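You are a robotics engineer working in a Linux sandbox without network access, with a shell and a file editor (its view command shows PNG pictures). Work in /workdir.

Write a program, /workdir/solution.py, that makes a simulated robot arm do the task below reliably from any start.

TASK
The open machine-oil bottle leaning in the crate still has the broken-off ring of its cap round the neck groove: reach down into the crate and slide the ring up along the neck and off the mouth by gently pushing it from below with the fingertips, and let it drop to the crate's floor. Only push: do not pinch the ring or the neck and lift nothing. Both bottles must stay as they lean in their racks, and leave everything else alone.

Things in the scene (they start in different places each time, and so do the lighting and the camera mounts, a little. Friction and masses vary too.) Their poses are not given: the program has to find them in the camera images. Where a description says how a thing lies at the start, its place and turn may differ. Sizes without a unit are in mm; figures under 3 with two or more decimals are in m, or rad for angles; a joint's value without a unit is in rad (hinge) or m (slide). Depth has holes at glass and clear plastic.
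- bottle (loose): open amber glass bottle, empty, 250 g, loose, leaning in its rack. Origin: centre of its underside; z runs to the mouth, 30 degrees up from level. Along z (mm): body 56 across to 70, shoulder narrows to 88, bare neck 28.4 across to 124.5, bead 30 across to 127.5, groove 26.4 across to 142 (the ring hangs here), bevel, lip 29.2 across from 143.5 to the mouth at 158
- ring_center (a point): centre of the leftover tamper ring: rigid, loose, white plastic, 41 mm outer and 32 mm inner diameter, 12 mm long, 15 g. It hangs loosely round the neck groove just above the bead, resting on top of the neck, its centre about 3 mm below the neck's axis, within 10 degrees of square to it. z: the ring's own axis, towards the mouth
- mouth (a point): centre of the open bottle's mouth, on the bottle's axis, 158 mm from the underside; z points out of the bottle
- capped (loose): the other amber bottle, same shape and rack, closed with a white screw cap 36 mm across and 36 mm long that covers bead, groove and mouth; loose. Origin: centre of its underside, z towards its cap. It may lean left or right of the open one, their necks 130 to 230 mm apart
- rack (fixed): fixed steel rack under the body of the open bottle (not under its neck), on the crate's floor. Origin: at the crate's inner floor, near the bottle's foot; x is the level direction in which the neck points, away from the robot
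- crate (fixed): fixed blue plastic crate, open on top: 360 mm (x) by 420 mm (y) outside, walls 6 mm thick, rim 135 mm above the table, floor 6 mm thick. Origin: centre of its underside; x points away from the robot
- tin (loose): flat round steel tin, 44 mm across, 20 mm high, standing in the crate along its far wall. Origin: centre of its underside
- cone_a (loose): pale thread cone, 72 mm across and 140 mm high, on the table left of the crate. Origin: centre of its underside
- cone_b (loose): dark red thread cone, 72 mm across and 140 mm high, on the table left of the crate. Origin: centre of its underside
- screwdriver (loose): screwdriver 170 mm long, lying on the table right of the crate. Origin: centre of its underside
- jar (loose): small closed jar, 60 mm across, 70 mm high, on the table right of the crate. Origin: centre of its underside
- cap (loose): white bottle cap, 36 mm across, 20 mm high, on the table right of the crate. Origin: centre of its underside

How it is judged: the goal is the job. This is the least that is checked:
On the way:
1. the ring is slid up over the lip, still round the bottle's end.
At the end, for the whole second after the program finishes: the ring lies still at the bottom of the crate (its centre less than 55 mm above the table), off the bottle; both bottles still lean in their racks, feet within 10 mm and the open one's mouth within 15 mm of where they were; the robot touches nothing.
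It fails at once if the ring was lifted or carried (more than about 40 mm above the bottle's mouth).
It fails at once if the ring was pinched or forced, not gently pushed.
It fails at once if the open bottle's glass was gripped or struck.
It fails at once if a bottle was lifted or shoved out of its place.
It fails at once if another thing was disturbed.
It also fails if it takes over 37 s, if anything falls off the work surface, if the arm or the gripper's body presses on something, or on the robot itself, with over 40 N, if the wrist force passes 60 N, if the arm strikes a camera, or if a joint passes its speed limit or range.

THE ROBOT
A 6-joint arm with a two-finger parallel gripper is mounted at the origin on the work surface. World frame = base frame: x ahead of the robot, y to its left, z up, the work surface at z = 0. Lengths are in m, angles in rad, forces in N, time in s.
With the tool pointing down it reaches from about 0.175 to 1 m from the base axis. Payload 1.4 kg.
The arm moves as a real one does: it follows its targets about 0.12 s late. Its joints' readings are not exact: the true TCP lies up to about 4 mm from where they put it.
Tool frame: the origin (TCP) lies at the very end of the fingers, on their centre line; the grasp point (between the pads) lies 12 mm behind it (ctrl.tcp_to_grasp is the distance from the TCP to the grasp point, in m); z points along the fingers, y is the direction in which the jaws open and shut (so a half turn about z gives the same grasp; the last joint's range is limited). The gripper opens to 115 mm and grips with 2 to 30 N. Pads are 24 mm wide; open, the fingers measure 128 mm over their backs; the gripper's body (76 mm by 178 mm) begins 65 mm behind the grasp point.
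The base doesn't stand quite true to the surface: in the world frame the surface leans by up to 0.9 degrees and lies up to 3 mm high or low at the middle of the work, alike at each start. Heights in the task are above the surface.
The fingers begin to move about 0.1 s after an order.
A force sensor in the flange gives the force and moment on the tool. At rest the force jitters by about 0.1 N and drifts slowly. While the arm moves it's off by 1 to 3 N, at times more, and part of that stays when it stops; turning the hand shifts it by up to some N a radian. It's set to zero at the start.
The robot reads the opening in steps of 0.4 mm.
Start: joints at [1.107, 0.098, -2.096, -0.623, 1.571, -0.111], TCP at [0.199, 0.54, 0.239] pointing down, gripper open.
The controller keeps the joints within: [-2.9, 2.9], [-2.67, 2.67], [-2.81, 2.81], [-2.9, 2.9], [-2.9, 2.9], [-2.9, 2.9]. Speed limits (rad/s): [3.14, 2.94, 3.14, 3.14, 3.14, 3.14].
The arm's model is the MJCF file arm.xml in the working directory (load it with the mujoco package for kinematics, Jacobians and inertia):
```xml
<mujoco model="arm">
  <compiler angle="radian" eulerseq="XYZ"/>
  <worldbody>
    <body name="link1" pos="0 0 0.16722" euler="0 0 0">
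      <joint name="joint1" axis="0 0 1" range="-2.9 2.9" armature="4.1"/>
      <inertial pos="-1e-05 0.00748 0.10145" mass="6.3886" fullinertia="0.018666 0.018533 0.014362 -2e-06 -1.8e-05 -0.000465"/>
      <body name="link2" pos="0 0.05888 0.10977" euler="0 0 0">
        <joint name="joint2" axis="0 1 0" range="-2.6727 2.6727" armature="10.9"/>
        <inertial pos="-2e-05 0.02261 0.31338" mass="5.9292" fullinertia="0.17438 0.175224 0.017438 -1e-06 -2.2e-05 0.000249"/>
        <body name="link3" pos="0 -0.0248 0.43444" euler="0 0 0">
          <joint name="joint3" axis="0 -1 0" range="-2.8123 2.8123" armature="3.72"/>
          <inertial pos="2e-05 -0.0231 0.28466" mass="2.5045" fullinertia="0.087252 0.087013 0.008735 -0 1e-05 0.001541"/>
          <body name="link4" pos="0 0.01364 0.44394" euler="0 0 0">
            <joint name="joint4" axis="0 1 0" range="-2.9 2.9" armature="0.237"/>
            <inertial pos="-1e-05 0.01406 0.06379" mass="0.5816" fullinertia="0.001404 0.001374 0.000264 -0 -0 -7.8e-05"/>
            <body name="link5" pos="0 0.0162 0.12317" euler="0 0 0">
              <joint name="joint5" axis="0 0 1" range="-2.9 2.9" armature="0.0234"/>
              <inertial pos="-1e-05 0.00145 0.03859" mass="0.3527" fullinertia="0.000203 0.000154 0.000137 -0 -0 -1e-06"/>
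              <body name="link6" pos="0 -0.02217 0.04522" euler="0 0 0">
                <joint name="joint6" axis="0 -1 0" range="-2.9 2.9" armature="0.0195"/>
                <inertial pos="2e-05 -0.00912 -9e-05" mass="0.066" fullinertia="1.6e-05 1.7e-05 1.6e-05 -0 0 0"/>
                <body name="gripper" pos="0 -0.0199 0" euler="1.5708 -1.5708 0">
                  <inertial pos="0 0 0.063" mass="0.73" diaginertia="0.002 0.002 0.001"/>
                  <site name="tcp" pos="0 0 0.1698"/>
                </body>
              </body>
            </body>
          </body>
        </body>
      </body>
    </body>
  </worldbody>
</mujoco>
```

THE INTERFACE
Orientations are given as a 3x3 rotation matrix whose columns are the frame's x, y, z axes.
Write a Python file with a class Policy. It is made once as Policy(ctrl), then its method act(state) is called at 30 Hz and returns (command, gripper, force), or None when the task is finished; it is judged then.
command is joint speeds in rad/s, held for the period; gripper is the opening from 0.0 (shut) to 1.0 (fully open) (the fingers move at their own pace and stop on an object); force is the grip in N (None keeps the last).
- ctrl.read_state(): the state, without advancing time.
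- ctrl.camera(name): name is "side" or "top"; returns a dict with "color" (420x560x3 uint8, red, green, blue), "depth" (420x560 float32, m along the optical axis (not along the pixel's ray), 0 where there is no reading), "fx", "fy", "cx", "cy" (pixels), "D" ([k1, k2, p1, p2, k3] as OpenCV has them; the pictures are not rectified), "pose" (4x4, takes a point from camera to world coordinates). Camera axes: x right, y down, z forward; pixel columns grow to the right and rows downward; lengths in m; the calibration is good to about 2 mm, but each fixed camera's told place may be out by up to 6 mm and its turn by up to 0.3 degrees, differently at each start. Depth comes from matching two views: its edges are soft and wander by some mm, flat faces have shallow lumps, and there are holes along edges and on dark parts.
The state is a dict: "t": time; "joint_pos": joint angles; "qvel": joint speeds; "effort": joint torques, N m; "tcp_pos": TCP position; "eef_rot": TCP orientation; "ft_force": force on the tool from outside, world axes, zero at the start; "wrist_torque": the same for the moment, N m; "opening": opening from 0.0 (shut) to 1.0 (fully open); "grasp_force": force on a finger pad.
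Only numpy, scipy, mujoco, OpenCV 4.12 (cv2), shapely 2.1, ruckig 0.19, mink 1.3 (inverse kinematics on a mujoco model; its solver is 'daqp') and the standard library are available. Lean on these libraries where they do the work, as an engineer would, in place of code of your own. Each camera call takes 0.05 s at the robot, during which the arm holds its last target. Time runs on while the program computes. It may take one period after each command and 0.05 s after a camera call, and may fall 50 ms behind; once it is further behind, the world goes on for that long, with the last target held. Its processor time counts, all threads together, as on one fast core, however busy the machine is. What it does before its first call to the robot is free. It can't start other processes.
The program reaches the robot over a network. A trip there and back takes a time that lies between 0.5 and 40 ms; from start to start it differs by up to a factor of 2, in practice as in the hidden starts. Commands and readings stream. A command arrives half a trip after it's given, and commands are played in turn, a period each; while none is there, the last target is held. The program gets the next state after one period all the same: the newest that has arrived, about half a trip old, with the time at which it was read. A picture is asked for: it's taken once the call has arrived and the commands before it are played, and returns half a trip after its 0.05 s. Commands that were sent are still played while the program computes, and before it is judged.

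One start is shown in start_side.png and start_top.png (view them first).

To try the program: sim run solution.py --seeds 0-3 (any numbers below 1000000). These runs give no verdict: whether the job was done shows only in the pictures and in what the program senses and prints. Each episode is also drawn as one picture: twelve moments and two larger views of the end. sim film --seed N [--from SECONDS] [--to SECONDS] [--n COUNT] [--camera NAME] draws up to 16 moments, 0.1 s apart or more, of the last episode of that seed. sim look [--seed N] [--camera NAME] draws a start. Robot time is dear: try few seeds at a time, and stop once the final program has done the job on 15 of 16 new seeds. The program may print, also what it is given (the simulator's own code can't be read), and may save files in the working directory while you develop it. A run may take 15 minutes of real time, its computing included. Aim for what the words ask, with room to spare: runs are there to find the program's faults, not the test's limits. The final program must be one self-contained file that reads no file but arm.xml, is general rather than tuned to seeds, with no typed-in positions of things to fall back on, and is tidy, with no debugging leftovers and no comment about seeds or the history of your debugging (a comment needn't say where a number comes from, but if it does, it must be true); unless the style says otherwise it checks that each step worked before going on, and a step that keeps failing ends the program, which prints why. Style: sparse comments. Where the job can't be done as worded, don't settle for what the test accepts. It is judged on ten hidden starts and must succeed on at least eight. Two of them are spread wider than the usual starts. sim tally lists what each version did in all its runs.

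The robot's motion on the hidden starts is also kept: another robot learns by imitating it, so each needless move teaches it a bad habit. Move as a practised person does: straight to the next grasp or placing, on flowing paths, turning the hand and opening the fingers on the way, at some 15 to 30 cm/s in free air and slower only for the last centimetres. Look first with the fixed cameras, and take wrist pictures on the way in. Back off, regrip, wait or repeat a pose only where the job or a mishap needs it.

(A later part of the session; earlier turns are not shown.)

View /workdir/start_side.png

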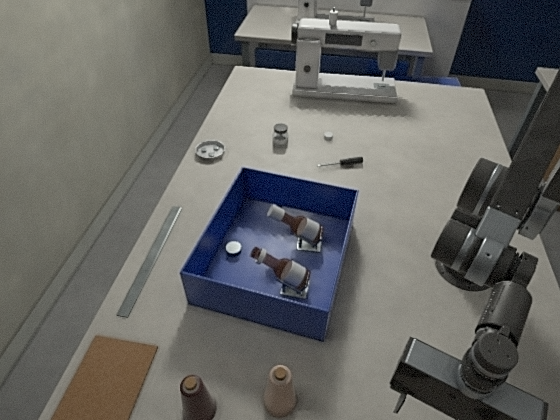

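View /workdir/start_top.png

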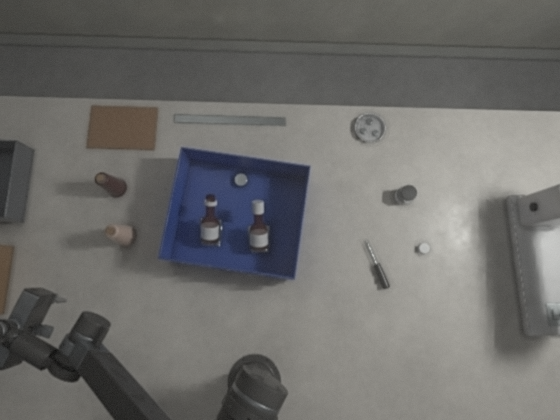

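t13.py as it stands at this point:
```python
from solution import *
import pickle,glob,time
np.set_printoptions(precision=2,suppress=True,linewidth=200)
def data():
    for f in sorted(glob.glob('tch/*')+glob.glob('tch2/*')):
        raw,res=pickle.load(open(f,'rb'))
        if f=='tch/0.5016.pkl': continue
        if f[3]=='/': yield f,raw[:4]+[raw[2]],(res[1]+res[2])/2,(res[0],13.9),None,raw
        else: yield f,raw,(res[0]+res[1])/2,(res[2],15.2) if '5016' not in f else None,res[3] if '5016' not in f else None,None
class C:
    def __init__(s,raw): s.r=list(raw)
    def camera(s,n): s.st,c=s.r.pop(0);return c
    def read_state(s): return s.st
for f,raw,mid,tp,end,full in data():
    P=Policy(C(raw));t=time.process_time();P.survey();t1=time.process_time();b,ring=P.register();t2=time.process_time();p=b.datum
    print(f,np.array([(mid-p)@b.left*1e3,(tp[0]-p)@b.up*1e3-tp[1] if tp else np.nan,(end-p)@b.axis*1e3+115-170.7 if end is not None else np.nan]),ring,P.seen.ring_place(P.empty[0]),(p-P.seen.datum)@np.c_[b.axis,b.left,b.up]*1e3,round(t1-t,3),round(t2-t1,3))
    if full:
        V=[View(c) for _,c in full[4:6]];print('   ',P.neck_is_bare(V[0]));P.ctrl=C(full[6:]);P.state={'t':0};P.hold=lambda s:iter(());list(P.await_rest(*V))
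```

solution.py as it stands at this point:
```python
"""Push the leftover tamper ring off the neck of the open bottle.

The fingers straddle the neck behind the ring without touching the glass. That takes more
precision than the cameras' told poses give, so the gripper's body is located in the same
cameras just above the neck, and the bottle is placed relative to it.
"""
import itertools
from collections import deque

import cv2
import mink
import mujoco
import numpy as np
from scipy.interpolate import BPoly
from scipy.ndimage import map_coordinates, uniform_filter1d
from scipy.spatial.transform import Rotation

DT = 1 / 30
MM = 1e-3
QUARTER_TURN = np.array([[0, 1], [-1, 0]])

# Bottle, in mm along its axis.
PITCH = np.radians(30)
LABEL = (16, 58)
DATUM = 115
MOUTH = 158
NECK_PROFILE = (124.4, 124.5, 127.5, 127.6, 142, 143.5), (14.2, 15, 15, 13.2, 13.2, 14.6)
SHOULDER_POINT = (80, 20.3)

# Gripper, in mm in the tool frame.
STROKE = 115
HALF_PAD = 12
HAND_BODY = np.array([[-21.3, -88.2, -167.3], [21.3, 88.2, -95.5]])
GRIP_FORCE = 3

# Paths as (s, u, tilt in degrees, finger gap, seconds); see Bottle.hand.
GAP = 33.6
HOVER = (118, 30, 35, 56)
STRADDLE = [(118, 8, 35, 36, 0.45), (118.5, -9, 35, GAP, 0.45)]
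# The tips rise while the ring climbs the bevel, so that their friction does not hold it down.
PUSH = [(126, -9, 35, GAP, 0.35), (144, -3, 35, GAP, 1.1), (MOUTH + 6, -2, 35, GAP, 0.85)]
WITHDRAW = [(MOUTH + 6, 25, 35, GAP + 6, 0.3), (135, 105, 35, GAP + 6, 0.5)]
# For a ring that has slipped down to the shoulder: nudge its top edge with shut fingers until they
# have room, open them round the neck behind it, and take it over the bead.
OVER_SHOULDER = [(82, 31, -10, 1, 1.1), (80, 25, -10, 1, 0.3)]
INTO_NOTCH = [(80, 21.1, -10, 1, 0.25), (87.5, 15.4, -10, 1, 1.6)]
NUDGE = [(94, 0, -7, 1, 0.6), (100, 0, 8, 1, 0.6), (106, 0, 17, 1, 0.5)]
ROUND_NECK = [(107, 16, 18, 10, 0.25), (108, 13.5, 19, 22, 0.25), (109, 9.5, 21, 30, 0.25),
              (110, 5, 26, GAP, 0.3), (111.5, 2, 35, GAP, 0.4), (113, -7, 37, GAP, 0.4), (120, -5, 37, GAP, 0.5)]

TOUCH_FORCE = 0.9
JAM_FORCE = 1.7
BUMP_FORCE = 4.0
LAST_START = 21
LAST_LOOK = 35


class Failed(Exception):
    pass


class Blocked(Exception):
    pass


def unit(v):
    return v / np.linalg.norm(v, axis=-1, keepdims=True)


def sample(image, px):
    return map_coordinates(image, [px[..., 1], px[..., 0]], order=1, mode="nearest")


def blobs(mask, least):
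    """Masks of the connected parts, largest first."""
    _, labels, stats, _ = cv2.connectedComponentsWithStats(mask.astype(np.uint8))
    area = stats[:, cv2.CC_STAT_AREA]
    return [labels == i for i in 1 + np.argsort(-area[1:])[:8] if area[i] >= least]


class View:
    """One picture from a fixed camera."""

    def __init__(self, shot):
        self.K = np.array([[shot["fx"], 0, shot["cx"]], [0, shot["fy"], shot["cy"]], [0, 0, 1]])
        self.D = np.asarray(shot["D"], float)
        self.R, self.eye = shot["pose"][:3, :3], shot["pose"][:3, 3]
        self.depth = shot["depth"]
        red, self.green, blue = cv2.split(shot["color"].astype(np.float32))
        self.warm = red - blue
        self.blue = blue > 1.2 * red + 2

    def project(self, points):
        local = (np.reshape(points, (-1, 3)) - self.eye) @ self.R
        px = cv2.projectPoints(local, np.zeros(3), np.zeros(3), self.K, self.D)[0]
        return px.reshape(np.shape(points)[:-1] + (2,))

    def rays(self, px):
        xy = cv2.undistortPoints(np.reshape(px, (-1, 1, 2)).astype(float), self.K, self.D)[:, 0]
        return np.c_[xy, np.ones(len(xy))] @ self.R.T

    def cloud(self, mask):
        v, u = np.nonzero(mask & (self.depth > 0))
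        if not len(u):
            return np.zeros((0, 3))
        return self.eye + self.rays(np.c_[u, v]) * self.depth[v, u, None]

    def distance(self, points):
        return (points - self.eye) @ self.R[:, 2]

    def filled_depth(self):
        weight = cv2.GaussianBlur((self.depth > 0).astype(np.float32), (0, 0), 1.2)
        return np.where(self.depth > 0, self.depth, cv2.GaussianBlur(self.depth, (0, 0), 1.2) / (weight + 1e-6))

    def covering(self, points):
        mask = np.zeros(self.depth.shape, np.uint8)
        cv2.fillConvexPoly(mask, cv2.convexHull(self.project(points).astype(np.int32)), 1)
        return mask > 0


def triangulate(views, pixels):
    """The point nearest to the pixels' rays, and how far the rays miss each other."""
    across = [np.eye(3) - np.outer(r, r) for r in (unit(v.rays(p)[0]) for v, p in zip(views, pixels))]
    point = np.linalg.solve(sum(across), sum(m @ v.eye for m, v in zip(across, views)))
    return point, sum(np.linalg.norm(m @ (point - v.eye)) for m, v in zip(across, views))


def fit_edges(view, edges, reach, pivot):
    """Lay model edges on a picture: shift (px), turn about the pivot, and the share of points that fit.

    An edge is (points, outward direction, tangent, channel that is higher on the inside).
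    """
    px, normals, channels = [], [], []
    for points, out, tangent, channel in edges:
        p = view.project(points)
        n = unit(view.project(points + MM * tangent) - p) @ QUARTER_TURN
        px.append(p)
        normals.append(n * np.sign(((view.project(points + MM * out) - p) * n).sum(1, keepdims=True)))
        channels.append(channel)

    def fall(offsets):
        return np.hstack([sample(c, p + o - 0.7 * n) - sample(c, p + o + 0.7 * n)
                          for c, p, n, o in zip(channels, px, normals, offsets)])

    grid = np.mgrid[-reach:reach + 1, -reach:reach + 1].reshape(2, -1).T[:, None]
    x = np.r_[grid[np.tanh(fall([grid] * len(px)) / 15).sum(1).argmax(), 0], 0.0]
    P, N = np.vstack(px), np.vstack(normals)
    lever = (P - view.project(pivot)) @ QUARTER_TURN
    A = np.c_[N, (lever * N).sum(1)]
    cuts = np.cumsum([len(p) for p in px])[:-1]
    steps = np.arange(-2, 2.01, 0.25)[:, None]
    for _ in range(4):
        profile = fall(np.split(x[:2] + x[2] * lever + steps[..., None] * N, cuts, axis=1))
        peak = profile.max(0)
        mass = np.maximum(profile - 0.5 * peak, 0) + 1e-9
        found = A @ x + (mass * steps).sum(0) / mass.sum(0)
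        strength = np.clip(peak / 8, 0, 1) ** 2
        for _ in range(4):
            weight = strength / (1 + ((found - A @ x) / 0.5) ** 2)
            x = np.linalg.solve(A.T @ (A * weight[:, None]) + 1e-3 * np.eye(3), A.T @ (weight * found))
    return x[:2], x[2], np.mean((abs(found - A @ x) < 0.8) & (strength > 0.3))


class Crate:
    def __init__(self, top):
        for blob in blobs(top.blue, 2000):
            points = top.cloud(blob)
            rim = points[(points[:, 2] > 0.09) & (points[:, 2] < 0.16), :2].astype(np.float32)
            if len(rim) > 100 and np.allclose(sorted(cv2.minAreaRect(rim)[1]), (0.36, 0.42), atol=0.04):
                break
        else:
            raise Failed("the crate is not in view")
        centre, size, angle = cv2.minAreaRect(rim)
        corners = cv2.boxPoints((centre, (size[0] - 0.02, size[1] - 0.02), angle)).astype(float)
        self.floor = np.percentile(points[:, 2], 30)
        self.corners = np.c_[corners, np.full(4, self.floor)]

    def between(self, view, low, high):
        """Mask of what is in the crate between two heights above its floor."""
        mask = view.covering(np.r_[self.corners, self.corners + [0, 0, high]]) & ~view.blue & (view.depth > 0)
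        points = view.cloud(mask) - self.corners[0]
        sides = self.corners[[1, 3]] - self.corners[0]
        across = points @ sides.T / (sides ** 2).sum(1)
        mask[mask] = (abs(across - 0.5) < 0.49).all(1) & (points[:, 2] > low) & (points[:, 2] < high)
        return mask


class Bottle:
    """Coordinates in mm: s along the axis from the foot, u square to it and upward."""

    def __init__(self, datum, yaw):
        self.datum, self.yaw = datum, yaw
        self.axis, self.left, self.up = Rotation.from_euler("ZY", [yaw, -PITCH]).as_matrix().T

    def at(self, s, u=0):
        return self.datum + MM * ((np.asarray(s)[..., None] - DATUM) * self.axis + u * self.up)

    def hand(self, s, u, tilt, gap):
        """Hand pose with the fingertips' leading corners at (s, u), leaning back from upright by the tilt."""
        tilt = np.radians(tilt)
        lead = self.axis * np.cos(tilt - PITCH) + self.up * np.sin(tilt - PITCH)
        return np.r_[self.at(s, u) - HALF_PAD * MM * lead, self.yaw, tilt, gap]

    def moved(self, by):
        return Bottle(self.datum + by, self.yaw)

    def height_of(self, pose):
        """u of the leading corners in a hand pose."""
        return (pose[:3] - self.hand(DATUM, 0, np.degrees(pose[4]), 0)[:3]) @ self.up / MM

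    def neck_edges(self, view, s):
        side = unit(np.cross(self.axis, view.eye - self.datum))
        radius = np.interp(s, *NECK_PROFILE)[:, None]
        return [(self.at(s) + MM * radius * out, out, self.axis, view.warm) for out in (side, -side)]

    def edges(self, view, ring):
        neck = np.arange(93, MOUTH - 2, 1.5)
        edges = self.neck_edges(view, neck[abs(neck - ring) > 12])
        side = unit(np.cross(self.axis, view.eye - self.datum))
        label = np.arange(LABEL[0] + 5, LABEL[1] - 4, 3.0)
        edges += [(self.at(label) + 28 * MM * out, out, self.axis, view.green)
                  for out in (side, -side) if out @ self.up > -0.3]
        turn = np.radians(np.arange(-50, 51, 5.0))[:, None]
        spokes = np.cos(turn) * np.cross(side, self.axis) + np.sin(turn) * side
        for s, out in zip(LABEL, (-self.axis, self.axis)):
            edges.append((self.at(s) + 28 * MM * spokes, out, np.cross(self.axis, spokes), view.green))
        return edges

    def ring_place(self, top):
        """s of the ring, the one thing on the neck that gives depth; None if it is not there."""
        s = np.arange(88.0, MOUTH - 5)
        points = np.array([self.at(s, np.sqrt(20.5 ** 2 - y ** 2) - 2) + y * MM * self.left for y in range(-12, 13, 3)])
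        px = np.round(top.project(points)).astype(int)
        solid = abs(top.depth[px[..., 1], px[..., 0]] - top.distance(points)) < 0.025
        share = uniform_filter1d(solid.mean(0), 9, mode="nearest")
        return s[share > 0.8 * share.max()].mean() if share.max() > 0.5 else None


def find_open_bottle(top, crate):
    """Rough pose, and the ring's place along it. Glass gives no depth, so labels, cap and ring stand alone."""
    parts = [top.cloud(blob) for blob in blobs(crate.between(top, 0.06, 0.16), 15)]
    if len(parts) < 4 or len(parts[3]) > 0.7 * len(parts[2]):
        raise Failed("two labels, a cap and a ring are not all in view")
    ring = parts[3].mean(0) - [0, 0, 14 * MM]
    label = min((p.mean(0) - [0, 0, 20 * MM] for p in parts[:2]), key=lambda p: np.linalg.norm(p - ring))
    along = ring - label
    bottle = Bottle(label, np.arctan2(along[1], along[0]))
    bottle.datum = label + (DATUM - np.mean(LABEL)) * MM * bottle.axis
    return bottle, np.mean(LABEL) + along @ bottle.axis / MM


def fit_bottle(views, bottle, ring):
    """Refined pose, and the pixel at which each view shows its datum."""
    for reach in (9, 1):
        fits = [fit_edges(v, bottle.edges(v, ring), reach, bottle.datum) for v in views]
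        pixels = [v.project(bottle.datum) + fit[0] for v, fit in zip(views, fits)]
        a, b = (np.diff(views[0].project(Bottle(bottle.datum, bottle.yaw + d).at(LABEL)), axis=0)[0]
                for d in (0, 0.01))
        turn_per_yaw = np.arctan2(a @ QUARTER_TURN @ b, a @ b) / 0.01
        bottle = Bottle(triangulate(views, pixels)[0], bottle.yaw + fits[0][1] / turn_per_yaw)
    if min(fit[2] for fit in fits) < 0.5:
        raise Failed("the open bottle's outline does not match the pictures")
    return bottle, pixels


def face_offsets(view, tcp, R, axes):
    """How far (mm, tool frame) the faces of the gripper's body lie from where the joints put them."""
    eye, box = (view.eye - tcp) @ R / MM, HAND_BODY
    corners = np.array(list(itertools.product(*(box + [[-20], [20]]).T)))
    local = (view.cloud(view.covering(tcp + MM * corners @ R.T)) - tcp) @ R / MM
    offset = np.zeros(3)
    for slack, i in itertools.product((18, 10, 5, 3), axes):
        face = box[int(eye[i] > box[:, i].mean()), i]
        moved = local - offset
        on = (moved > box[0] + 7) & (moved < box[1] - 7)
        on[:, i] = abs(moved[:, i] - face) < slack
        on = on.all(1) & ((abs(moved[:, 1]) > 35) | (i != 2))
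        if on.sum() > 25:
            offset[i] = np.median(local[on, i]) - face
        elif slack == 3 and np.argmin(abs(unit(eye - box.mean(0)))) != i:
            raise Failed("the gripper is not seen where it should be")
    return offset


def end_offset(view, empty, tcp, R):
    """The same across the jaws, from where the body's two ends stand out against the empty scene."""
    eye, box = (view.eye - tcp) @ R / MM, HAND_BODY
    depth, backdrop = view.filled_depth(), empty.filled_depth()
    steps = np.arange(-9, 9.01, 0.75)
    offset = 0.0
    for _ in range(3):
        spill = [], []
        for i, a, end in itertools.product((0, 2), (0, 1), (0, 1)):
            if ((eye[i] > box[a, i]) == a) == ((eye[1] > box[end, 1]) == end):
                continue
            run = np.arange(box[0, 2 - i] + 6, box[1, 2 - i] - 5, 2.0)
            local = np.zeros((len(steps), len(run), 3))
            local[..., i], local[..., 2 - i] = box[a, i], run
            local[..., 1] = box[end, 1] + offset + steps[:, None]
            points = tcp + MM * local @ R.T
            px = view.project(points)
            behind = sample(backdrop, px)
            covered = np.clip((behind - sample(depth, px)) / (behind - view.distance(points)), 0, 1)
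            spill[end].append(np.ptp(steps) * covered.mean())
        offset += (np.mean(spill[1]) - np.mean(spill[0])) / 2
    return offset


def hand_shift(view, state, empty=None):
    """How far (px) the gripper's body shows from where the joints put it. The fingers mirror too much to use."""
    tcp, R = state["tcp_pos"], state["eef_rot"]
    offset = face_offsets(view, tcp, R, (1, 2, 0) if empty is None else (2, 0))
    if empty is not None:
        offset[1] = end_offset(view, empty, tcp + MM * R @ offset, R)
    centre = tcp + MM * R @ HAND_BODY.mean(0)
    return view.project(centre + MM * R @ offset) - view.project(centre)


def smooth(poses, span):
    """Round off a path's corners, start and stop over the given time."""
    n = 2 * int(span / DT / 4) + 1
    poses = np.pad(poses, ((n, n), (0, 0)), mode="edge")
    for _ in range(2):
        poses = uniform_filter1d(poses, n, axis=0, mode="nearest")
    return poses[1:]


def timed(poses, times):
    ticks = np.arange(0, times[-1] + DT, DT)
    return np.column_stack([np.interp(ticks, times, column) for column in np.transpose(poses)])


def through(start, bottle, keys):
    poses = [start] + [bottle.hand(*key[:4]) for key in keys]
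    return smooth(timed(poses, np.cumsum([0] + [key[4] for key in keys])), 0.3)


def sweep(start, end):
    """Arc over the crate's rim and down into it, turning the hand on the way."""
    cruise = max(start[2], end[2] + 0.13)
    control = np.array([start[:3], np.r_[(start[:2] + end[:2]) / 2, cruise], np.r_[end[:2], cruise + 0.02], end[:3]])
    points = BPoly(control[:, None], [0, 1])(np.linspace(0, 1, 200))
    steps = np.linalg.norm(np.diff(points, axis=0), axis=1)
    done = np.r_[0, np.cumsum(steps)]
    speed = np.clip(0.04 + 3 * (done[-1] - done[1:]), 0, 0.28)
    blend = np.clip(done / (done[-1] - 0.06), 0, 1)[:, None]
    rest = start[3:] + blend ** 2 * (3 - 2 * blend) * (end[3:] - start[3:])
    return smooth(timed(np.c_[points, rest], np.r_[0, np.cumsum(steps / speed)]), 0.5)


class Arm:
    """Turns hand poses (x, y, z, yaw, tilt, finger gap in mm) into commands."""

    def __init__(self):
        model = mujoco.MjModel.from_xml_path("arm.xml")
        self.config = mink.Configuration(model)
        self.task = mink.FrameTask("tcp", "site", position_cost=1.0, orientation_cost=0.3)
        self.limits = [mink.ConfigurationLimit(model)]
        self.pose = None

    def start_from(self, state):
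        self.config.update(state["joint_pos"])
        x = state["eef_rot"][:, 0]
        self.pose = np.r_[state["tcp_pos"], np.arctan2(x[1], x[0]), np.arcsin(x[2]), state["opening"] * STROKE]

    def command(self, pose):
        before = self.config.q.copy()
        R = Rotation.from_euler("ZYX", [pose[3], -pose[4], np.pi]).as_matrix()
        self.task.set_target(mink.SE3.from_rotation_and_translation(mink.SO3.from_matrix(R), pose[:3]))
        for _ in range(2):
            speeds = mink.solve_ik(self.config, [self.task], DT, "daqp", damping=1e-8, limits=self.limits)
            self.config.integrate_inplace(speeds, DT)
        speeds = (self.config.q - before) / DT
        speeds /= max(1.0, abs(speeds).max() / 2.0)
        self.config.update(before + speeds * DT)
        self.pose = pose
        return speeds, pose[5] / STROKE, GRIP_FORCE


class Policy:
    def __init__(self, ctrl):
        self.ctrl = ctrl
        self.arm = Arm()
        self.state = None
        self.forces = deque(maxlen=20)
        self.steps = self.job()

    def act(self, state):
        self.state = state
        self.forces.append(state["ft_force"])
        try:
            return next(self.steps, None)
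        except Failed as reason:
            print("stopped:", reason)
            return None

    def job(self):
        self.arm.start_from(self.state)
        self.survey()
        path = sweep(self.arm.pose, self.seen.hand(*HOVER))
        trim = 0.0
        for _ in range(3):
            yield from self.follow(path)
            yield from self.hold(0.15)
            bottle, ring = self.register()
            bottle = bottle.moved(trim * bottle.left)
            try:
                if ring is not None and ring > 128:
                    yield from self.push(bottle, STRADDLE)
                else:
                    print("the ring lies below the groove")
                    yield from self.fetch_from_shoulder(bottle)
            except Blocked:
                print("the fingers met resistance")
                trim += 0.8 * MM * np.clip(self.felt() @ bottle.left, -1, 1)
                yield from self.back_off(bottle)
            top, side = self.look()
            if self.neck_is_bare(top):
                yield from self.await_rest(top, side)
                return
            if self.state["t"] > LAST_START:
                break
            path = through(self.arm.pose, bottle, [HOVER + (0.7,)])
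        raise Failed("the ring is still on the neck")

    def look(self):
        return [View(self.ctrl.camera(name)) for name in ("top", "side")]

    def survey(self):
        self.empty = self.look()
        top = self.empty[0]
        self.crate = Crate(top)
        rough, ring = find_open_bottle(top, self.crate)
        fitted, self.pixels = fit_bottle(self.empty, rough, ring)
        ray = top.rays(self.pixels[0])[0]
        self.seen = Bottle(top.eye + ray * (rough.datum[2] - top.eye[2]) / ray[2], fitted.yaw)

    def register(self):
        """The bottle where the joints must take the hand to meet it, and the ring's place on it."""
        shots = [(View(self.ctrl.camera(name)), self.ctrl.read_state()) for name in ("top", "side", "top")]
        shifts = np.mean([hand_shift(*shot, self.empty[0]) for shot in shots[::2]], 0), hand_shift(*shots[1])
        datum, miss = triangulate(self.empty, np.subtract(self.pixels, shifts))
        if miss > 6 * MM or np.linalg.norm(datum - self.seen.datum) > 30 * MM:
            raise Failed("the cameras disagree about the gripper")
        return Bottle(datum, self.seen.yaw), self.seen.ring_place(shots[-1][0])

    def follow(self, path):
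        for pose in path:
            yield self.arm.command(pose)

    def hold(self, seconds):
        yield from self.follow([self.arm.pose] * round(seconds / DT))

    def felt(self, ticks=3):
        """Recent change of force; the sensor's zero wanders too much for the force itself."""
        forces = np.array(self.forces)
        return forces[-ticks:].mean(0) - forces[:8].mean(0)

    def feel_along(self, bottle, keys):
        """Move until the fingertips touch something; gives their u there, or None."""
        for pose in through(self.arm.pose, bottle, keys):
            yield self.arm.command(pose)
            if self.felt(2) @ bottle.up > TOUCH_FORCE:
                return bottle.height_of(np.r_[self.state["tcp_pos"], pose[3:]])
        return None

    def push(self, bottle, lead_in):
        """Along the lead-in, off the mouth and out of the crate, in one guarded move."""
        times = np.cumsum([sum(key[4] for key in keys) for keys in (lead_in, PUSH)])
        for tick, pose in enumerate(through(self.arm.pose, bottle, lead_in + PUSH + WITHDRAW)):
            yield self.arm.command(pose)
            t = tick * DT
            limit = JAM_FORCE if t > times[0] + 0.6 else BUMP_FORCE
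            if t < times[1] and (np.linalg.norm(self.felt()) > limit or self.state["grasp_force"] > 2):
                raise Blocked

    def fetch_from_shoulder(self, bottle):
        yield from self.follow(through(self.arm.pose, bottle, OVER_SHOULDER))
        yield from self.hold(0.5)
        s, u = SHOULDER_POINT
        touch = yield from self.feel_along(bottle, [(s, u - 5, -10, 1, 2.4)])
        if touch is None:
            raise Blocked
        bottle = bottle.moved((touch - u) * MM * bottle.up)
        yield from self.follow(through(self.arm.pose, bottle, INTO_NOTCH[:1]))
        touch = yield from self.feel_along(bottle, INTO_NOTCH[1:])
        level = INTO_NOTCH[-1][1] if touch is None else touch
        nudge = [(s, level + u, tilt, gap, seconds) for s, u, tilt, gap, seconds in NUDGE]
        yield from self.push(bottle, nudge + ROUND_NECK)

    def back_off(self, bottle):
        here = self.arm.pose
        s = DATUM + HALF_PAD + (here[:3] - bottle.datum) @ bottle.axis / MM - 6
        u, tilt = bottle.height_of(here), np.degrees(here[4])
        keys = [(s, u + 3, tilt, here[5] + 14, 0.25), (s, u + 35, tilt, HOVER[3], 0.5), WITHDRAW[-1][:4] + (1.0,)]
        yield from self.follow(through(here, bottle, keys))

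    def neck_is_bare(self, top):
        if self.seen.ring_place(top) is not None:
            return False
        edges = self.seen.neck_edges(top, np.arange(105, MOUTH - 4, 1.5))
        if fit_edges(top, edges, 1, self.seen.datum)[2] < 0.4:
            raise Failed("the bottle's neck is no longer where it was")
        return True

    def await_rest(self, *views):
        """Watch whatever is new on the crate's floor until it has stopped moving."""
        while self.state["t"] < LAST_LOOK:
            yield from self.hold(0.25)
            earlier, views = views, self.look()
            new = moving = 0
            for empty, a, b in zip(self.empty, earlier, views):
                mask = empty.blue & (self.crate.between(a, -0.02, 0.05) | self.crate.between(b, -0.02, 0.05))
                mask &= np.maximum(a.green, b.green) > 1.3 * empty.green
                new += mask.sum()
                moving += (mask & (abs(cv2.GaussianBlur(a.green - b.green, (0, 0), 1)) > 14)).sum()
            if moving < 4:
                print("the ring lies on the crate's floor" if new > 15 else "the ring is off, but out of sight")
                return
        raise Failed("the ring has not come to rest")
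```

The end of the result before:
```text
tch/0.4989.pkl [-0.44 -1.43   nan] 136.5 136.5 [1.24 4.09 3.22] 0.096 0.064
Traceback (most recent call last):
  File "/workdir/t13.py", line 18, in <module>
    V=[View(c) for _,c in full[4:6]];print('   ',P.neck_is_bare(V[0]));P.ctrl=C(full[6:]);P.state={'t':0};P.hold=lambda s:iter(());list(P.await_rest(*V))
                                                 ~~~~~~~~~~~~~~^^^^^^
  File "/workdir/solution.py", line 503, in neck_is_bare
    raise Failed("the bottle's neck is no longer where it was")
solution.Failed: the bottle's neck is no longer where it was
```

```bash
cd /workdir; sed -i "s/print('   ',P.neck_is_bare(V\[0\]));//" t13.py; python t13.py; wc -l solution.py
```

```text
tch/0.4989.pkl [-0.44 -1.43   nan] 136.5 136.5 [1.24 4.09 3.22] 0.095 0.063
the ring lies on the crate's floor
tch/0.5216.pkl [-0.7  -0.16   nan] 137.0 137.0 [-5.53  0.84  5.95] 0.094 0.069
the ring lies on the crate's floor
tch/0.5721.pkl [0.44 0.56  nan] 137.0 136.5 [ 1.43 -0.    3.76] 0.097 0.077
the ring lies on the crate's floor
tch2/0.5016.pkl [-0.85   nan   nan] 137.5 137.5 [-2.8  -1.13  2.3 ] 0.094 0.071
tch2/0.5089.pkl [-1.12 -4.33  0.57] 137.0 137.0 [-3.72 -2.46  3.87] 0.1 0.066
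tch2/0.5331.pkl [ 0.25 -0.52 -0.34] 136.5 136.0 [  6.66 -10.21   7.55] 0.093 0.067
tch2/0.5564.pkl [ 0.24 -0.64  0.53] 95.5 95.5 [7.08 2.13 6.62] 0.097 0.068
tch2/0.5804.pkl [-0.53 -1.89 -1.31] 137.0 137.5 [5.19 3.28 3.13] 0.094 0.072
tch2/0.5880.pkl [-0.23  1.15  0.58] 95.0 95.0 [0.85 5.38 3.03] 0.1 0.07
tch2/0.6130.pkl [-0.36 -1.07 -0.41] 135.5 136.0 [2.94 2.46 2.88] 0.1 0.072
tch2/0.6182.pkl [-1.37 -0.52  0.55] 137.5 137.0 [ 0.48  0.51 -1.63] 0.102 0.071
520 solution.py
```

```bash
cd /workdir; sed -i 's/\[\[-21.3, -88.2, -167.3\], \[21.3, 88.2, -95.5\]\]/[[-21.3, -87.8, -167.3], [21.3, 88.6, -95.5]]/; s/\[0, 0, 20 \* MM\]/[0, 0, 17 * MM]/; s/- \[0, 0, 14 \* MM\]/- [0, 0, 12 * MM]/' solution.py; cat > log.py <<'E'

import pickle
class Policy(Policy):
    def __init__(s,c):
        super().__init__(c);s.L=[];s.b=None;s.raw=[];cam=c.camera
        class W:
            def camera(w,n): x=cam(n);s.raw.append(x);return x
            def read_state(w): return c.read_state()
        s.ctrl=W()
    def register(s):
        b,r=super().register();s.b=b;print('reg t %.2f'%s.state['t'],r,np.round(b.datum,4),np.round((b.datum-s.seen.datum)*1e3,1));return b,r
    def feel_along(s,b,k):
        r=yield from super().feel_along(b,k);print('touch',r,'t %.2f'%s.state['t']);return r
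    def act(s,st):
        r=super().act(st)
        if s.b is not None:
            B=np.c_[s.b.axis,s.b.left,s.b.up];s.L.append(np.r_[st['t'],(st['tcp_pos']-s.b.datum)@B*1e3+[127,0,0],st['opening']*115,st['ft_force']@B,np.linalg.norm(s.felt()),st['grasp_force']])
        if r is None and s.b is not None:
            L=np.array(s.L);m=(L[:,1]>122)&(L[:,3]<3);print('felt max push %.2f, all %.2f, grasp %.2f'%(L[m,8].max() if m.any() else 0,L[L[:,3]<25,8].max(),L[:,9].max()))
            pickle.dump((L,s.raw[:5]+s.raw[-2:],s.b.datum,s.b.yaw),open('runs/%.4f.pkl'%s.b.datum[0],'wb'))
        return r
E
cat > show.py <<'E'
import pickle,glob,os,sys,cv2,numpy as np
from solution import View
T=[]
for f in sorted(glob.glob('runs/*'),key=os.path.getmtime)[-int(sys.argv[1]):]:
    L,raw,p,yaw=pickle.load(open(f,'rb'));row=[]
    for i in (0,5,1,6):
        c=raw[i];w=45;o=np.round(View(c).project(p-[0,0,.03])).astype(int)-w
        row.append(cv2.resize((255*(c['color'][o[1]:o[1]+2*w,o[0]:o[0]+2*w,::-1]/255)**.7).astype('u1'),(270,270),interpolation=cv2.INTER_CUBIC))
    g=np.zeros((270,800,3),'u1')+255;t=(L[:,0]-L[0,0])/(L[-1,0]-L[0,0])*800
    for k in range(-3,4): cv2.line(g,(0,135-k*30),(800,135-k*30),(220,220,220))
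    for y,c in [((L[:,5+j]-L[:5,5+j].mean())*30,col) for j,col in enumerate([(0,0,255),(0,160,0),(255,0,0)])]+[((L[:,1]-125)*3,(0,0,0)),(L[:,3]*3,(150,150,150)),((L[:,4]-34)*3,(0,200,200))]:
        cv2.polylines(g,[np.c_[t,135-y].astype('i4')],False,c)
    cv2.putText(g,f+' %.1fs'%(L[-1,0]-L[0,0]),(5,15),0,.5,(0,0,0));T.append(np.hstack(row+[g]))
cv2.imwrite('o.png',np.vstack(T))
E
mkdir -p runs; cat solution.py log.py > d3.py; sim run d3.py --seeds 0,2,3,4,8,35 | grep -v drawn; python show.py 6
```

View /workdir/o.png

```text
seed 0: ran (10.44 s)
  peaks (forces smoothed over 0.04 s; joint_speed as a share of its limit): {'wrist_N': 0.85, 'joint_speed': 0.29}
  printed:
    reg t 4.17 138.0 [ 0.4997 -0.2198  0.1099] [-3.4 -1.1 -2.1]
    the ring lies on the crate's floor
    felt max push 0.90, all 1.06, grasp 0.08
seed 2: ran (10.37 s)
  peaks (forces smoothed over 0.04 s; joint_speed as a share of its limit): {'wrist_N': 0.86, 'joint_speed': 0.29}
  printed:
    reg t 4.11 137.5 [ 0.5074 -0.2016  0.1122] [-5.  -0.6 -0.9]
    the ring lies on the crate's floor
    felt max push 1.20, all 1.39, grasp 0.07
seed 3: ran (24.41 s)
  peaks (forces smoothed over 0.04 s; joint_speed as a share of its limit): {'wrist_N': 6.74, 'joint_speed': 0.36}
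  printed:
    reg t 4.31 95.5 [ 0.5855 -0.2233  0.1068] [0.1 4.5 0.2]
    the ring lies below the groove
    touch 24.568364020480743 t 7.13
    touch None t 9.70
    the fingers met resistance
    reg t 18.14 136.5 [ 0.5851 -0.224   0.1092] [-0.3  3.9  2.6]
    the ring lies on the crate's floor
    felt max push 3.02, all 3.02, grasp 2.66
seed 4: ran (31.41 s)
  peaks (forces smoothed over 0.04 s; joint_speed as a share of its limit): {'wrist_N': 12.72, 'joint_speed': 0.41}
  printed:
    reg t 3.51 95.5 [0.5528 0.0181 0.1082] [ 2.9 -0.   7.8]
    the ring lies below the groove
    touch 20.75247449025268 t 7.27
    touch None t 9.83
    the fingers met resistance
    reg t 18.27 96.0 [0.5529 0.0191 0.1086] [3.  1.  8.2]
    the ring lies below the groove
    touch 20.223114417308903 t 22.17
    touch None t 24.73
    the fingers met resistance
    stopped: the ring is still on the neck
    felt max push 2.33, all 12.71, grasp 6.65
seed 8: ran (8.8 s)
  peaks (forces smoothed over 0.04 s; joint_speed as a share of its limit): {'wrist_N': 0.86, 'joint_speed': 0.34}
  printed:
    reg t 2.90 136.5 [0.4965 0.2045 0.1067] [-0.7  3.7 -0.2]
    stopped: the bottle's neck is no longer where it was
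    felt max push 1.20, all 1.51, grasp 0.06
seed 35: ran (9.88 s)
  peaks (forces smoothed over 0.04 s; joint_speed as a share of its limit): {'wrist_N': 0.85, 'joint_speed': 0.23}
  printed:
    reg t 3.61 137.5 [0.6157 0.0402 0.1061] [ 1.7  0.9 -3.6]
    the ring lies on the crate's floor
    felt max push 0.89, all 1.19, grasp 0.07
6 run
```

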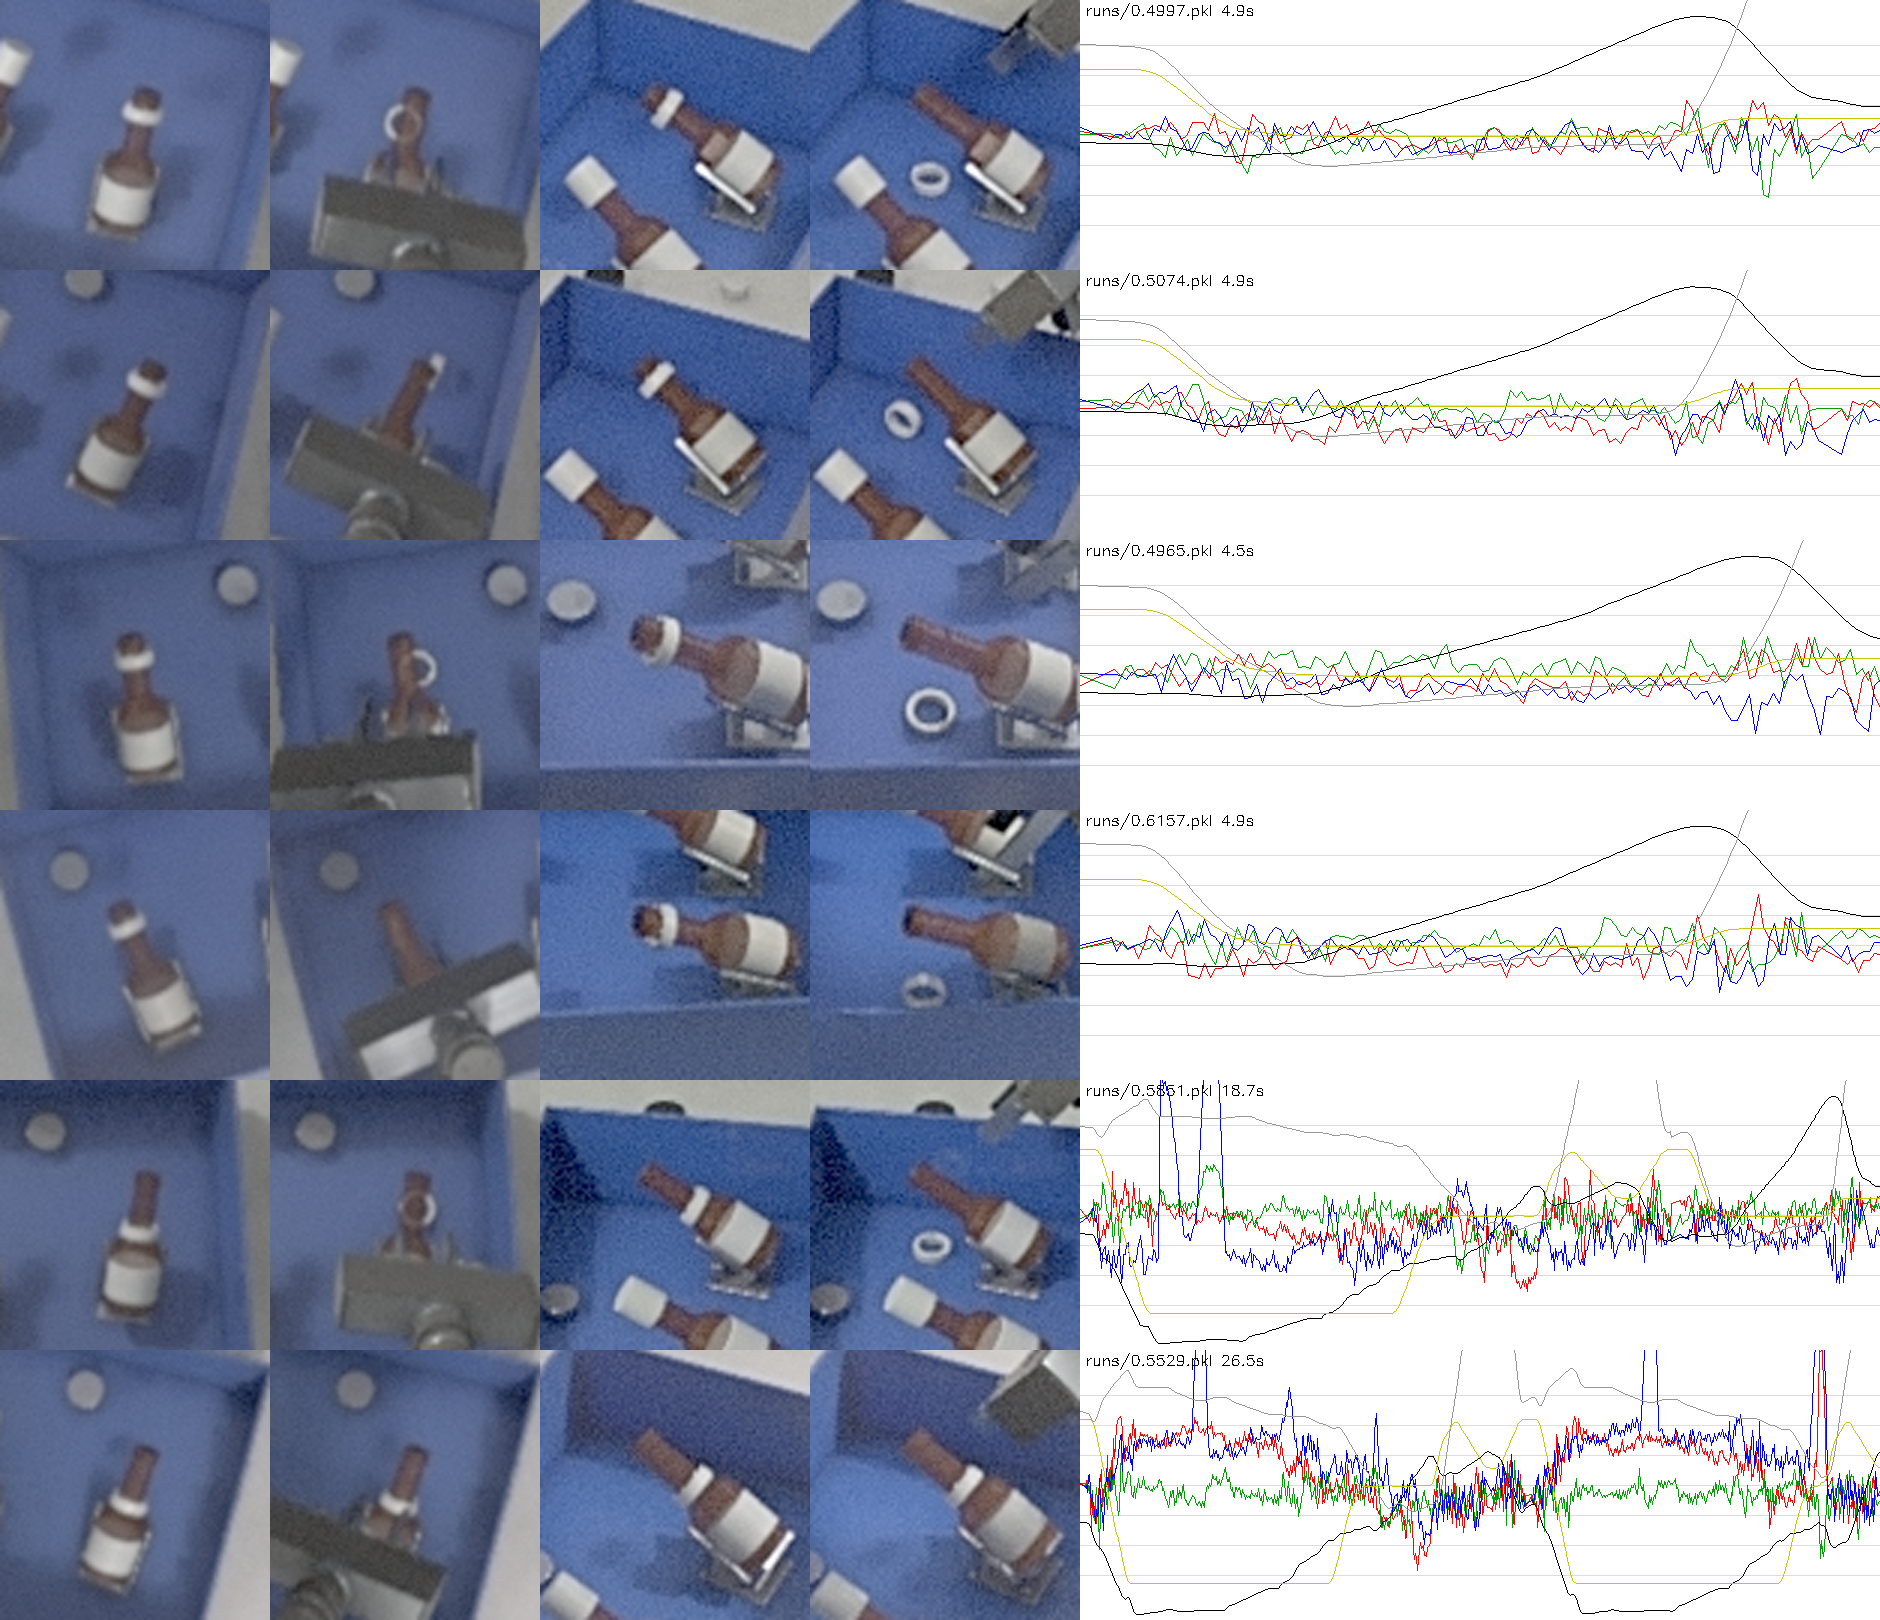

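```bash
cd /workdir; python - <<'E'
import pickle,numpy as np
np.set_printoptions(precision=1,suppress=True,linewidth=200)
for f,t1 in (('0.5851',15.3),('0.5529',15.5)):
    L=pickle.load(open('runs/%s.pkl'%f,'rb'))[0];L=L[L[:,0]<t1];L[:,1]-=12;L[:,5:8]-=L[:5,5:8].mean(0)
    print(f,'t  s_tcp y u_tcp gap | Fs Fy Fu felt grasp')
    for r in L[40::4]: print(' '.join('%6.1f'%x for x in r))
E
```

```text
0.5851 t  s_tcp y u_tcp gap | Fs Fy Fu felt grasp
   5.8   75.9   -0.9   38.5    4.6    0.2   -0.1   -2.0    0.3    0.0
   5.9   75.3   -1.0   37.6    1.4    0.3    0.7   -1.4    0.5    0.0
   6.1   71.4   -0.3   34.5    1.1   -0.2   -0.1   -1.3    0.9    0.0
   6.2   70.2   -0.2   32.8    1.1    0.8    0.9    4.7    3.1    2.5
   6.3   70.3   -0.1   32.8    1.1    0.2    0.4    4.2    5.7    2.2
   6.5   70.4   -0.1   32.8    1.1    0.0    0.3    3.2    5.1    1.7
   6.6   70.6   -0.1   32.8    1.1    0.1    0.3    1.4    2.1    0.9
   6.7   70.7    0.1   32.8    1.1    0.2    0.4   -0.6    2.9    0.2
   6.9   70.8    0.1   32.7    1.1   -0.1    0.4   -0.8    4.8    0.1
   7.0   70.9    0.1   32.6    1.1    0.0    0.3   -0.3    3.3    0.3
   7.1   71.0    0.0   32.3    1.1   -0.2    0.8    2.5    0.9    1.5
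   7.3   71.4   -0.1   32.0    1.1    0.2    1.6    5.5    5.8    2.7
   7.4   71.4   -0.1   32.0    1.1   -0.0    1.5    5.2    6.1    2.6
   7.5   71.4   -0.1   32.0    1.1    0.0    1.5    5.2    5.0    2.6
   7.7   71.5   -0.0   32.2    1.1   -0.1    0.2    0.3    1.4    0.5
   7.8   71.2    0.1   32.5    1.1   -0.0   -0.3   -1.3    6.6    0.1
   7.9   71.0    0.2   32.7    1.1    0.0    0.0   -1.3    6.7    0.0
   8.1   71.0    0.2   32.7    1.1    0.1    0.1   -1.5    5.3    0.0
   8.2   71.6    0.0   32.9    1.1   -0.5   -0.2   -1.5    2.1    0.0
   8.3   72.8   -0.5   32.6    1.1   -0.1   -0.1   -1.7    0.3    0.0
   8.5   73.2   -0.4   31.7    1.1   -0.3   -0.1   -1.5    0.4    0.0
   8.6   73.6   -0.2   31.0    1.1   -0.4    0.2   -1.7    0.4    0.0
   8.7   74.3   -0.1   30.5    1.1   -0.7    0.3   -1.7    0.3    0.0
   8.9   75.0   -0.1   30.1    1.1   -0.9    0.1   -1.7    0.6    0.0
   9.0   75.6   -0.1   29.6    1.1   -0.2    0.1   -1.9    0.4    0.0
   9.1   76.2   -0.1   29.1    1.1   -0.6    0.2   -1.9    0.3    0.0
   9.3   76.9   -0.1   28.6    1.1   -0.8    0.2   -1.3    0.1    0.0
   9.4   77.5   -0.1   28.1    1.1   -0.9    0.0   -1.1    0.5    0.1
   9.5   78.0   -0.1   27.7    1.1   -0.7    0.1   -0.9    0.8    0.1
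   9.7   78.4   -0.1   27.4    1.1   -0.6    0.1   -1.0    0.7    0.2
   9.8   78.4   -0.1   27.4    1.1   -0.7    0.0   -1.0    0.4    0.2
   9.9   78.5    0.0   27.4    1.1   -0.9   -0.2   -0.6    0.4    0.2
  10.1   80.1    0.0   27.1    1.1   -0.6    0.6   -0.8    0.4    0.3
  10.2   80.6    0.5   26.6    1.1   -0.9   -0.3    0.5    1.2    0.7
  10.3   81.8    0.5   26.6    1.1   -1.0   -0.4   -0.5    0.9    0.4
  10.5   83.6    0.3   26.7    1.1   -1.3    0.1   -1.4    0.8    0.1
  10.6   85.9   -0.1   26.6    1.1   -0.6   -0.0   -1.6    1.0    0.1
  10.7   86.6   -0.0   26.2    1.1   -0.2    0.1   -2.4    2.0    0.1
  10.9   87.1    0.1   25.9    1.1   -0.8    0.0   -1.5    0.9    0.1
  11.0   88.9   -0.1   26.1    1.1    0.2   -0.1   -1.8    0.9    0.1
  11.1   89.7   -0.1   25.5    1.1   -0.4    0.2   -1.7    0.3    0.1
  11.3   90.5    0.0   24.8    1.1   -1.2    0.0   -1.5    0.6    0.1
  11.4   92.3   -0.1   24.4    1.1   -0.7    0.3   -1.7    0.3    0.1
  11.5   94.0   -0.1   24.0    1.1   -0.9    0.4   -0.7    0.7    0.1
  11.7   94.4   -0.0   23.3    1.8   -0.5    0.0   -1.3    0.4    0.1
  11.8   94.8   -0.0   22.9    4.6   -1.0    0.1   -1.1    0.3    0.1
  11.9   96.3   -0.2   23.0    9.6    0.2    0.3   -1.4    0.7    0.1
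  12.1   96.8   -0.1   21.8   15.7   -0.5   -0.2   -1.1    0.5    0.0
  12.2   97.0   -0.1   19.8   21.3   -0.4   -0.1   -0.6    0.6    0.0
  12.3   97.3   -0.1   17.4   26.3    0.1   -0.3   -0.7    0.9    0.1
  12.5   97.9   -0.1   15.1   29.9   -0.5   -0.2   -0.8    0.7    0.1
  12.6   98.2   -0.0   12.6   31.7    0.0    0.2   -0.5    0.6    0.1
  12.7   98.5   -0.1   10.3   33.1   -0.0    0.3   -0.7    0.4    0.1
  12.9   99.0   -0.1    8.6   33.4   -0.4    0.1   -0.2    0.5    0.2
  13.0   99.2   -0.2    6.8   33.4   -0.2   -0.2    0.1    0.4    0.4
  13.1   98.4   -0.4    4.1   33.8    0.4   -1.8    1.2    2.1    1.0
  13.3   98.4   -0.2    1.0   33.8   -1.0   -1.6    0.6    2.0    0.8
  13.4  100.5   -0.4   -1.1   33.4   -0.3   -0.9    0.7    1.5    0.6
  13.5  101.3   -0.7   -3.3   33.4   -0.7   -0.8   -0.1    0.4    0.6
  13.7  102.5   -0.5   -3.9   33.4   -1.6   -0.7   -0.4    1.7    1.2
  13.8  104.1   -0.1   -3.5   33.4   -0.7   -1.0    0.4    1.5    0.8
  13.9  107.1   -0.1   -2.4   33.4   -0.6   -0.7   -0.6    1.3    0.5
  14.1  108.9   -0.1   -2.8   33.4   -1.4   -0.8    0.3    0.5    0.6
  14.2  111.3   -0.1   -3.9   33.4   -0.9   -0.7   -0.5    0.5    0.6
  14.3  113.9   -0.0   -4.8   33.4   -0.3   -0.7   -0.3    0.7    0.6
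  14.5  115.6    0.2   -5.1   33.8   -1.8   -0.3   -0.4    1.1    1.4
  14.6  117.3    0.1   -4.7   33.8   -2.5   -1.0   -0.8    1.5    1.5
  14.7  119.7   -0.1   -3.9   33.4   -2.2   -0.5   -0.7    1.6    1.4
  14.9  122.0   -0.1   -3.1   33.4   -2.1   -1.2   -1.0    1.4    1.3
  15.0  122.6   -0.1   -2.7   34.1   -1.7   -0.8   -1.2    0.6    0.7
  15.1  121.1    0.5   -1.9   37.7    0.2   -0.0   -0.7    2.0    0.4
  15.3  117.4    0.8    0.4   44.5   -0.2   -0.2   -0.9    2.3    0.0
0.5529 t  s_tcp y u_tcp gap | Fs Fy Fu felt grasp
   5.0   75.0    0.8   37.9    4.6    1.3    0.1    0.9    1.3    0.0
   5.1   75.1    1.1   37.6    1.4    1.7    0.4    1.3    1.0    0.0
   5.3   71.3    0.4   34.6    1.1    2.2   -0.4    1.3    0.3    0.0
   5.4   69.8    0.1   32.7    1.1    1.4   -0.1    1.3    0.3    0.0
   5.5   69.9   -0.0   32.5    1.1    1.7   -0.1    1.3    0.6    0.0
   5.7   70.0   -0.1   32.5    1.1    1.6   -0.1    1.5    0.6    0.0
   5.8   70.3   -0.1   32.5    1.1    1.6   -0.1    1.4    0.3    0.0
   5.9   70.6   -0.0   32.5    1.1    1.4   -0.1    1.5    0.1    0.0
   6.1   70.7   -0.0   32.5    1.1    1.3   -0.1    1.3    0.2    0.0
   6.2   70.8    0.0   32.5    1.1    1.5    0.1    1.4    0.3    0.0
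   6.3   71.3    0.1   32.5    1.1    1.2   -0.4    1.6    0.2    0.0
   6.5   71.6    0.1   32.2    1.1    1.3   -0.6    1.4    0.5    0.0
   6.6   71.2    0.1   31.4    1.1    1.5   -0.2    1.7    0.4    0.0
   6.7   71.0    0.1   30.7    1.1    1.6   -0.1    1.4    0.5    0.0
   6.9   71.0    0.1   30.1    1.1    1.8   -0.4    1.4    0.3    0.0
   7.0   71.0    0.1   29.5    1.1    1.9   -0.5    1.2    0.6    0.0
   7.1   71.0    0.1   29.0    1.1    1.9   -0.6    1.3    0.3    0.0
   7.3   71.0    0.1   28.5    1.1    1.8   -0.4    3.1    0.8    0.5
   7.4   71.1    0.2   28.2    1.1    2.1   -0.7    5.8    4.2    1.6
   7.5   71.2    0.2   28.2    1.1    1.7   -0.7    5.6    4.1    1.5
   7.7   71.2    0.2   28.2    1.1    1.8   -0.4    4.5    3.4    1.2
   7.8   71.3    0.0   28.6    1.1    1.9    0.1    1.0    2.1    0.0
   7.9   71.2   -0.0   29.0    1.1    1.6    0.2    1.2    4.4    0.0
   8.1   71.1   -0.1   29.1    1.1    1.7    0.0    0.9    4.4    0.0
   8.2   71.0   -0.1   29.1    1.1    1.7    0.1    0.9    2.8    0.0
   8.3   71.6    0.0   29.1    1.1    1.3    0.6    1.3    0.7    0.0
   8.5   72.7    0.2   28.5    1.1    1.0    0.3    1.5    0.7    0.0
   8.6   73.1    0.1   27.8    1.1    1.2   -0.4    0.9    0.7    0.0
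   8.7   73.7    0.1   27.2    1.1    1.4   -0.2    1.0    0.4    0.0
   8.9   74.4    0.0   26.7    1.1    1.3   -0.4    1.1    0.6    0.0
   9.0   75.0    0.0   26.2    1.1    1.5   -0.5    1.0    0.6    0.0
   9.1   75.6    0.0   25.7    1.1    1.7   -0.4    1.5    0.6    0.0
   9.3   76.2    0.0   25.3    1.1    1.5   -0.4    1.4    0.5    0.0
   9.4   76.9    0.0   24.8    1.1    1.1   -0.4    1.5    0.4    0.0
   9.5   77.5    0.0   24.3    1.1    1.4   -0.4    2.0    0.4    0.1
   9.7   78.0    0.0   23.9    1.1    1.6   -0.3    1.8    0.3    0.1
   9.8   78.4    0.0   23.6    1.1    1.4   -0.5    1.7    0.2    0.1
   9.9   78.4    0.0   23.6    1.1    1.4   -0.3    1.7    0.2    0.2
  10.1   78.5   -0.0   23.5    1.1    0.9   -0.7    1.4    0.3    0.2
  10.2   80.3    0.0   23.4    1.1    1.1    0.3    2.2    0.3    0.2
  10.3   80.9   -0.4   23.0    1.1    0.5   -0.6    2.7    1.1    0.5
  10.5   81.8   -0.5   22.8    1.1    0.7   -0.5    3.0    1.7    0.6
  10.6   83.5   -0.2   22.8    1.1    0.7   -0.5    1.6    0.6    0.3
  10.7   86.0    0.0   22.8    1.1    0.8   -1.0    0.7    1.2    0.1
  10.9   87.1    0.1   22.8    1.1    0.4   -0.3    1.6    1.7    0.1
  11.0   87.8    0.0   22.6    1.1    0.6    0.4    1.1    1.6    0.1
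  11.1   88.8    0.0   22.1    1.1    0.4    0.0    1.7    0.9    0.1
  11.3   89.6    0.0   21.4    1.1    0.3   -0.1    1.3    0.7    0.1
  11.4   90.4   -0.0   20.7    1.1   -0.5    0.3    1.0    1.2    0.1
  11.5   92.3    0.0   20.4    1.1   -0.6    0.2    0.4    1.2    0.1
  11.7   93.9    0.1   20.0    1.1   -0.1    0.4    0.1    1.4    0.1
  11.8   94.4   -0.0   19.2    1.8    0.1   -0.0    0.5    0.8    0.1
  11.9   94.7   -0.1   18.9    4.6   -0.1   -0.4    1.0    0.4    0.1
  12.1   96.3    0.1   19.2    9.6   -0.2    0.0    0.4    0.4    0.1
  12.2   96.8    0.1   18.0   15.7   -0.2    0.2    0.4    0.3    0.1
  12.3   97.0    0.1   16.0   21.3    0.1   -0.0    1.1    0.2    0.1
  12.5   97.3    0.1   13.6   26.3   -0.2   -0.3    0.8    0.1    0.1
  12.6   98.0    0.1   11.4   29.9   -0.6    0.3    0.7    0.3    0.1
  12.7   98.3    0.1    8.9   31.7   -0.5    0.1    0.5    0.4    0.1
  12.9   98.6    0.1    6.5   33.1   -0.5    0.2    0.4    0.6    0.1
  13.0   99.1    0.1    4.7   33.4    0.0    0.2    0.5    0.2    0.1
  13.1   98.8   -0.1    2.8   33.4   -0.6   -0.3   -0.3    0.7    0.0
  13.3   97.7   -0.3   -0.0   33.4   -0.0    0.5    1.8    0.5    0.6
  13.4   98.4   -0.3   -2.9   33.8   -0.9   -0.4    1.0    1.3    0.7
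  13.5  100.3   -0.2   -5.0   33.4   -1.1   -1.4    0.0    1.5    0.6
  13.7  101.3    0.1   -7.2   33.8   -1.1   -1.2    0.9    1.7    0.9
  13.8  102.5    0.4   -7.6   33.8   -1.0   -1.2   -0.3    2.1    0.6
  13.9  104.6    0.2   -6.9   33.4   -1.1   -0.8   -0.4    1.7    0.5
  14.1  106.9    0.2   -6.2   33.4   -0.7   -0.7   -0.8    0.8    0.5
  14.2  108.7    0.1   -6.7   33.4   -1.0   -1.5   -0.1    0.7    0.5
  14.3  111.2    0.0   -7.8   33.4   -1.8   -1.5   -0.3    0.5    0.5
  14.5  113.9    0.1   -8.6   33.4   -0.6   -1.6    0.2    0.7    0.4
  14.6  115.7    0.1   -8.7   33.8   -2.5   -0.8   -0.1    1.2    1.5
  14.7  117.3   -0.0   -8.4   33.8   -2.5   -0.4   -1.0    1.6    1.5
  14.9  119.6    0.0   -7.8   33.8   -2.0   -0.3   -1.7    1.7    1.7
  15.0  122.0    0.1   -6.9   33.8   -2.1   -0.7   -1.7    2.0    2.0
  15.1  122.6    0.1   -6.5   34.1   -1.3   -1.2   -1.4    1.5    0.9
  15.3  121.3   -0.3   -5.7   37.7   -0.4   -0.6   -0.5    1.9    0.0
  15.4  117.5   -0.5   -3.5   44.5   -0.2   -0.8   -0.8    2.3    0.0
```

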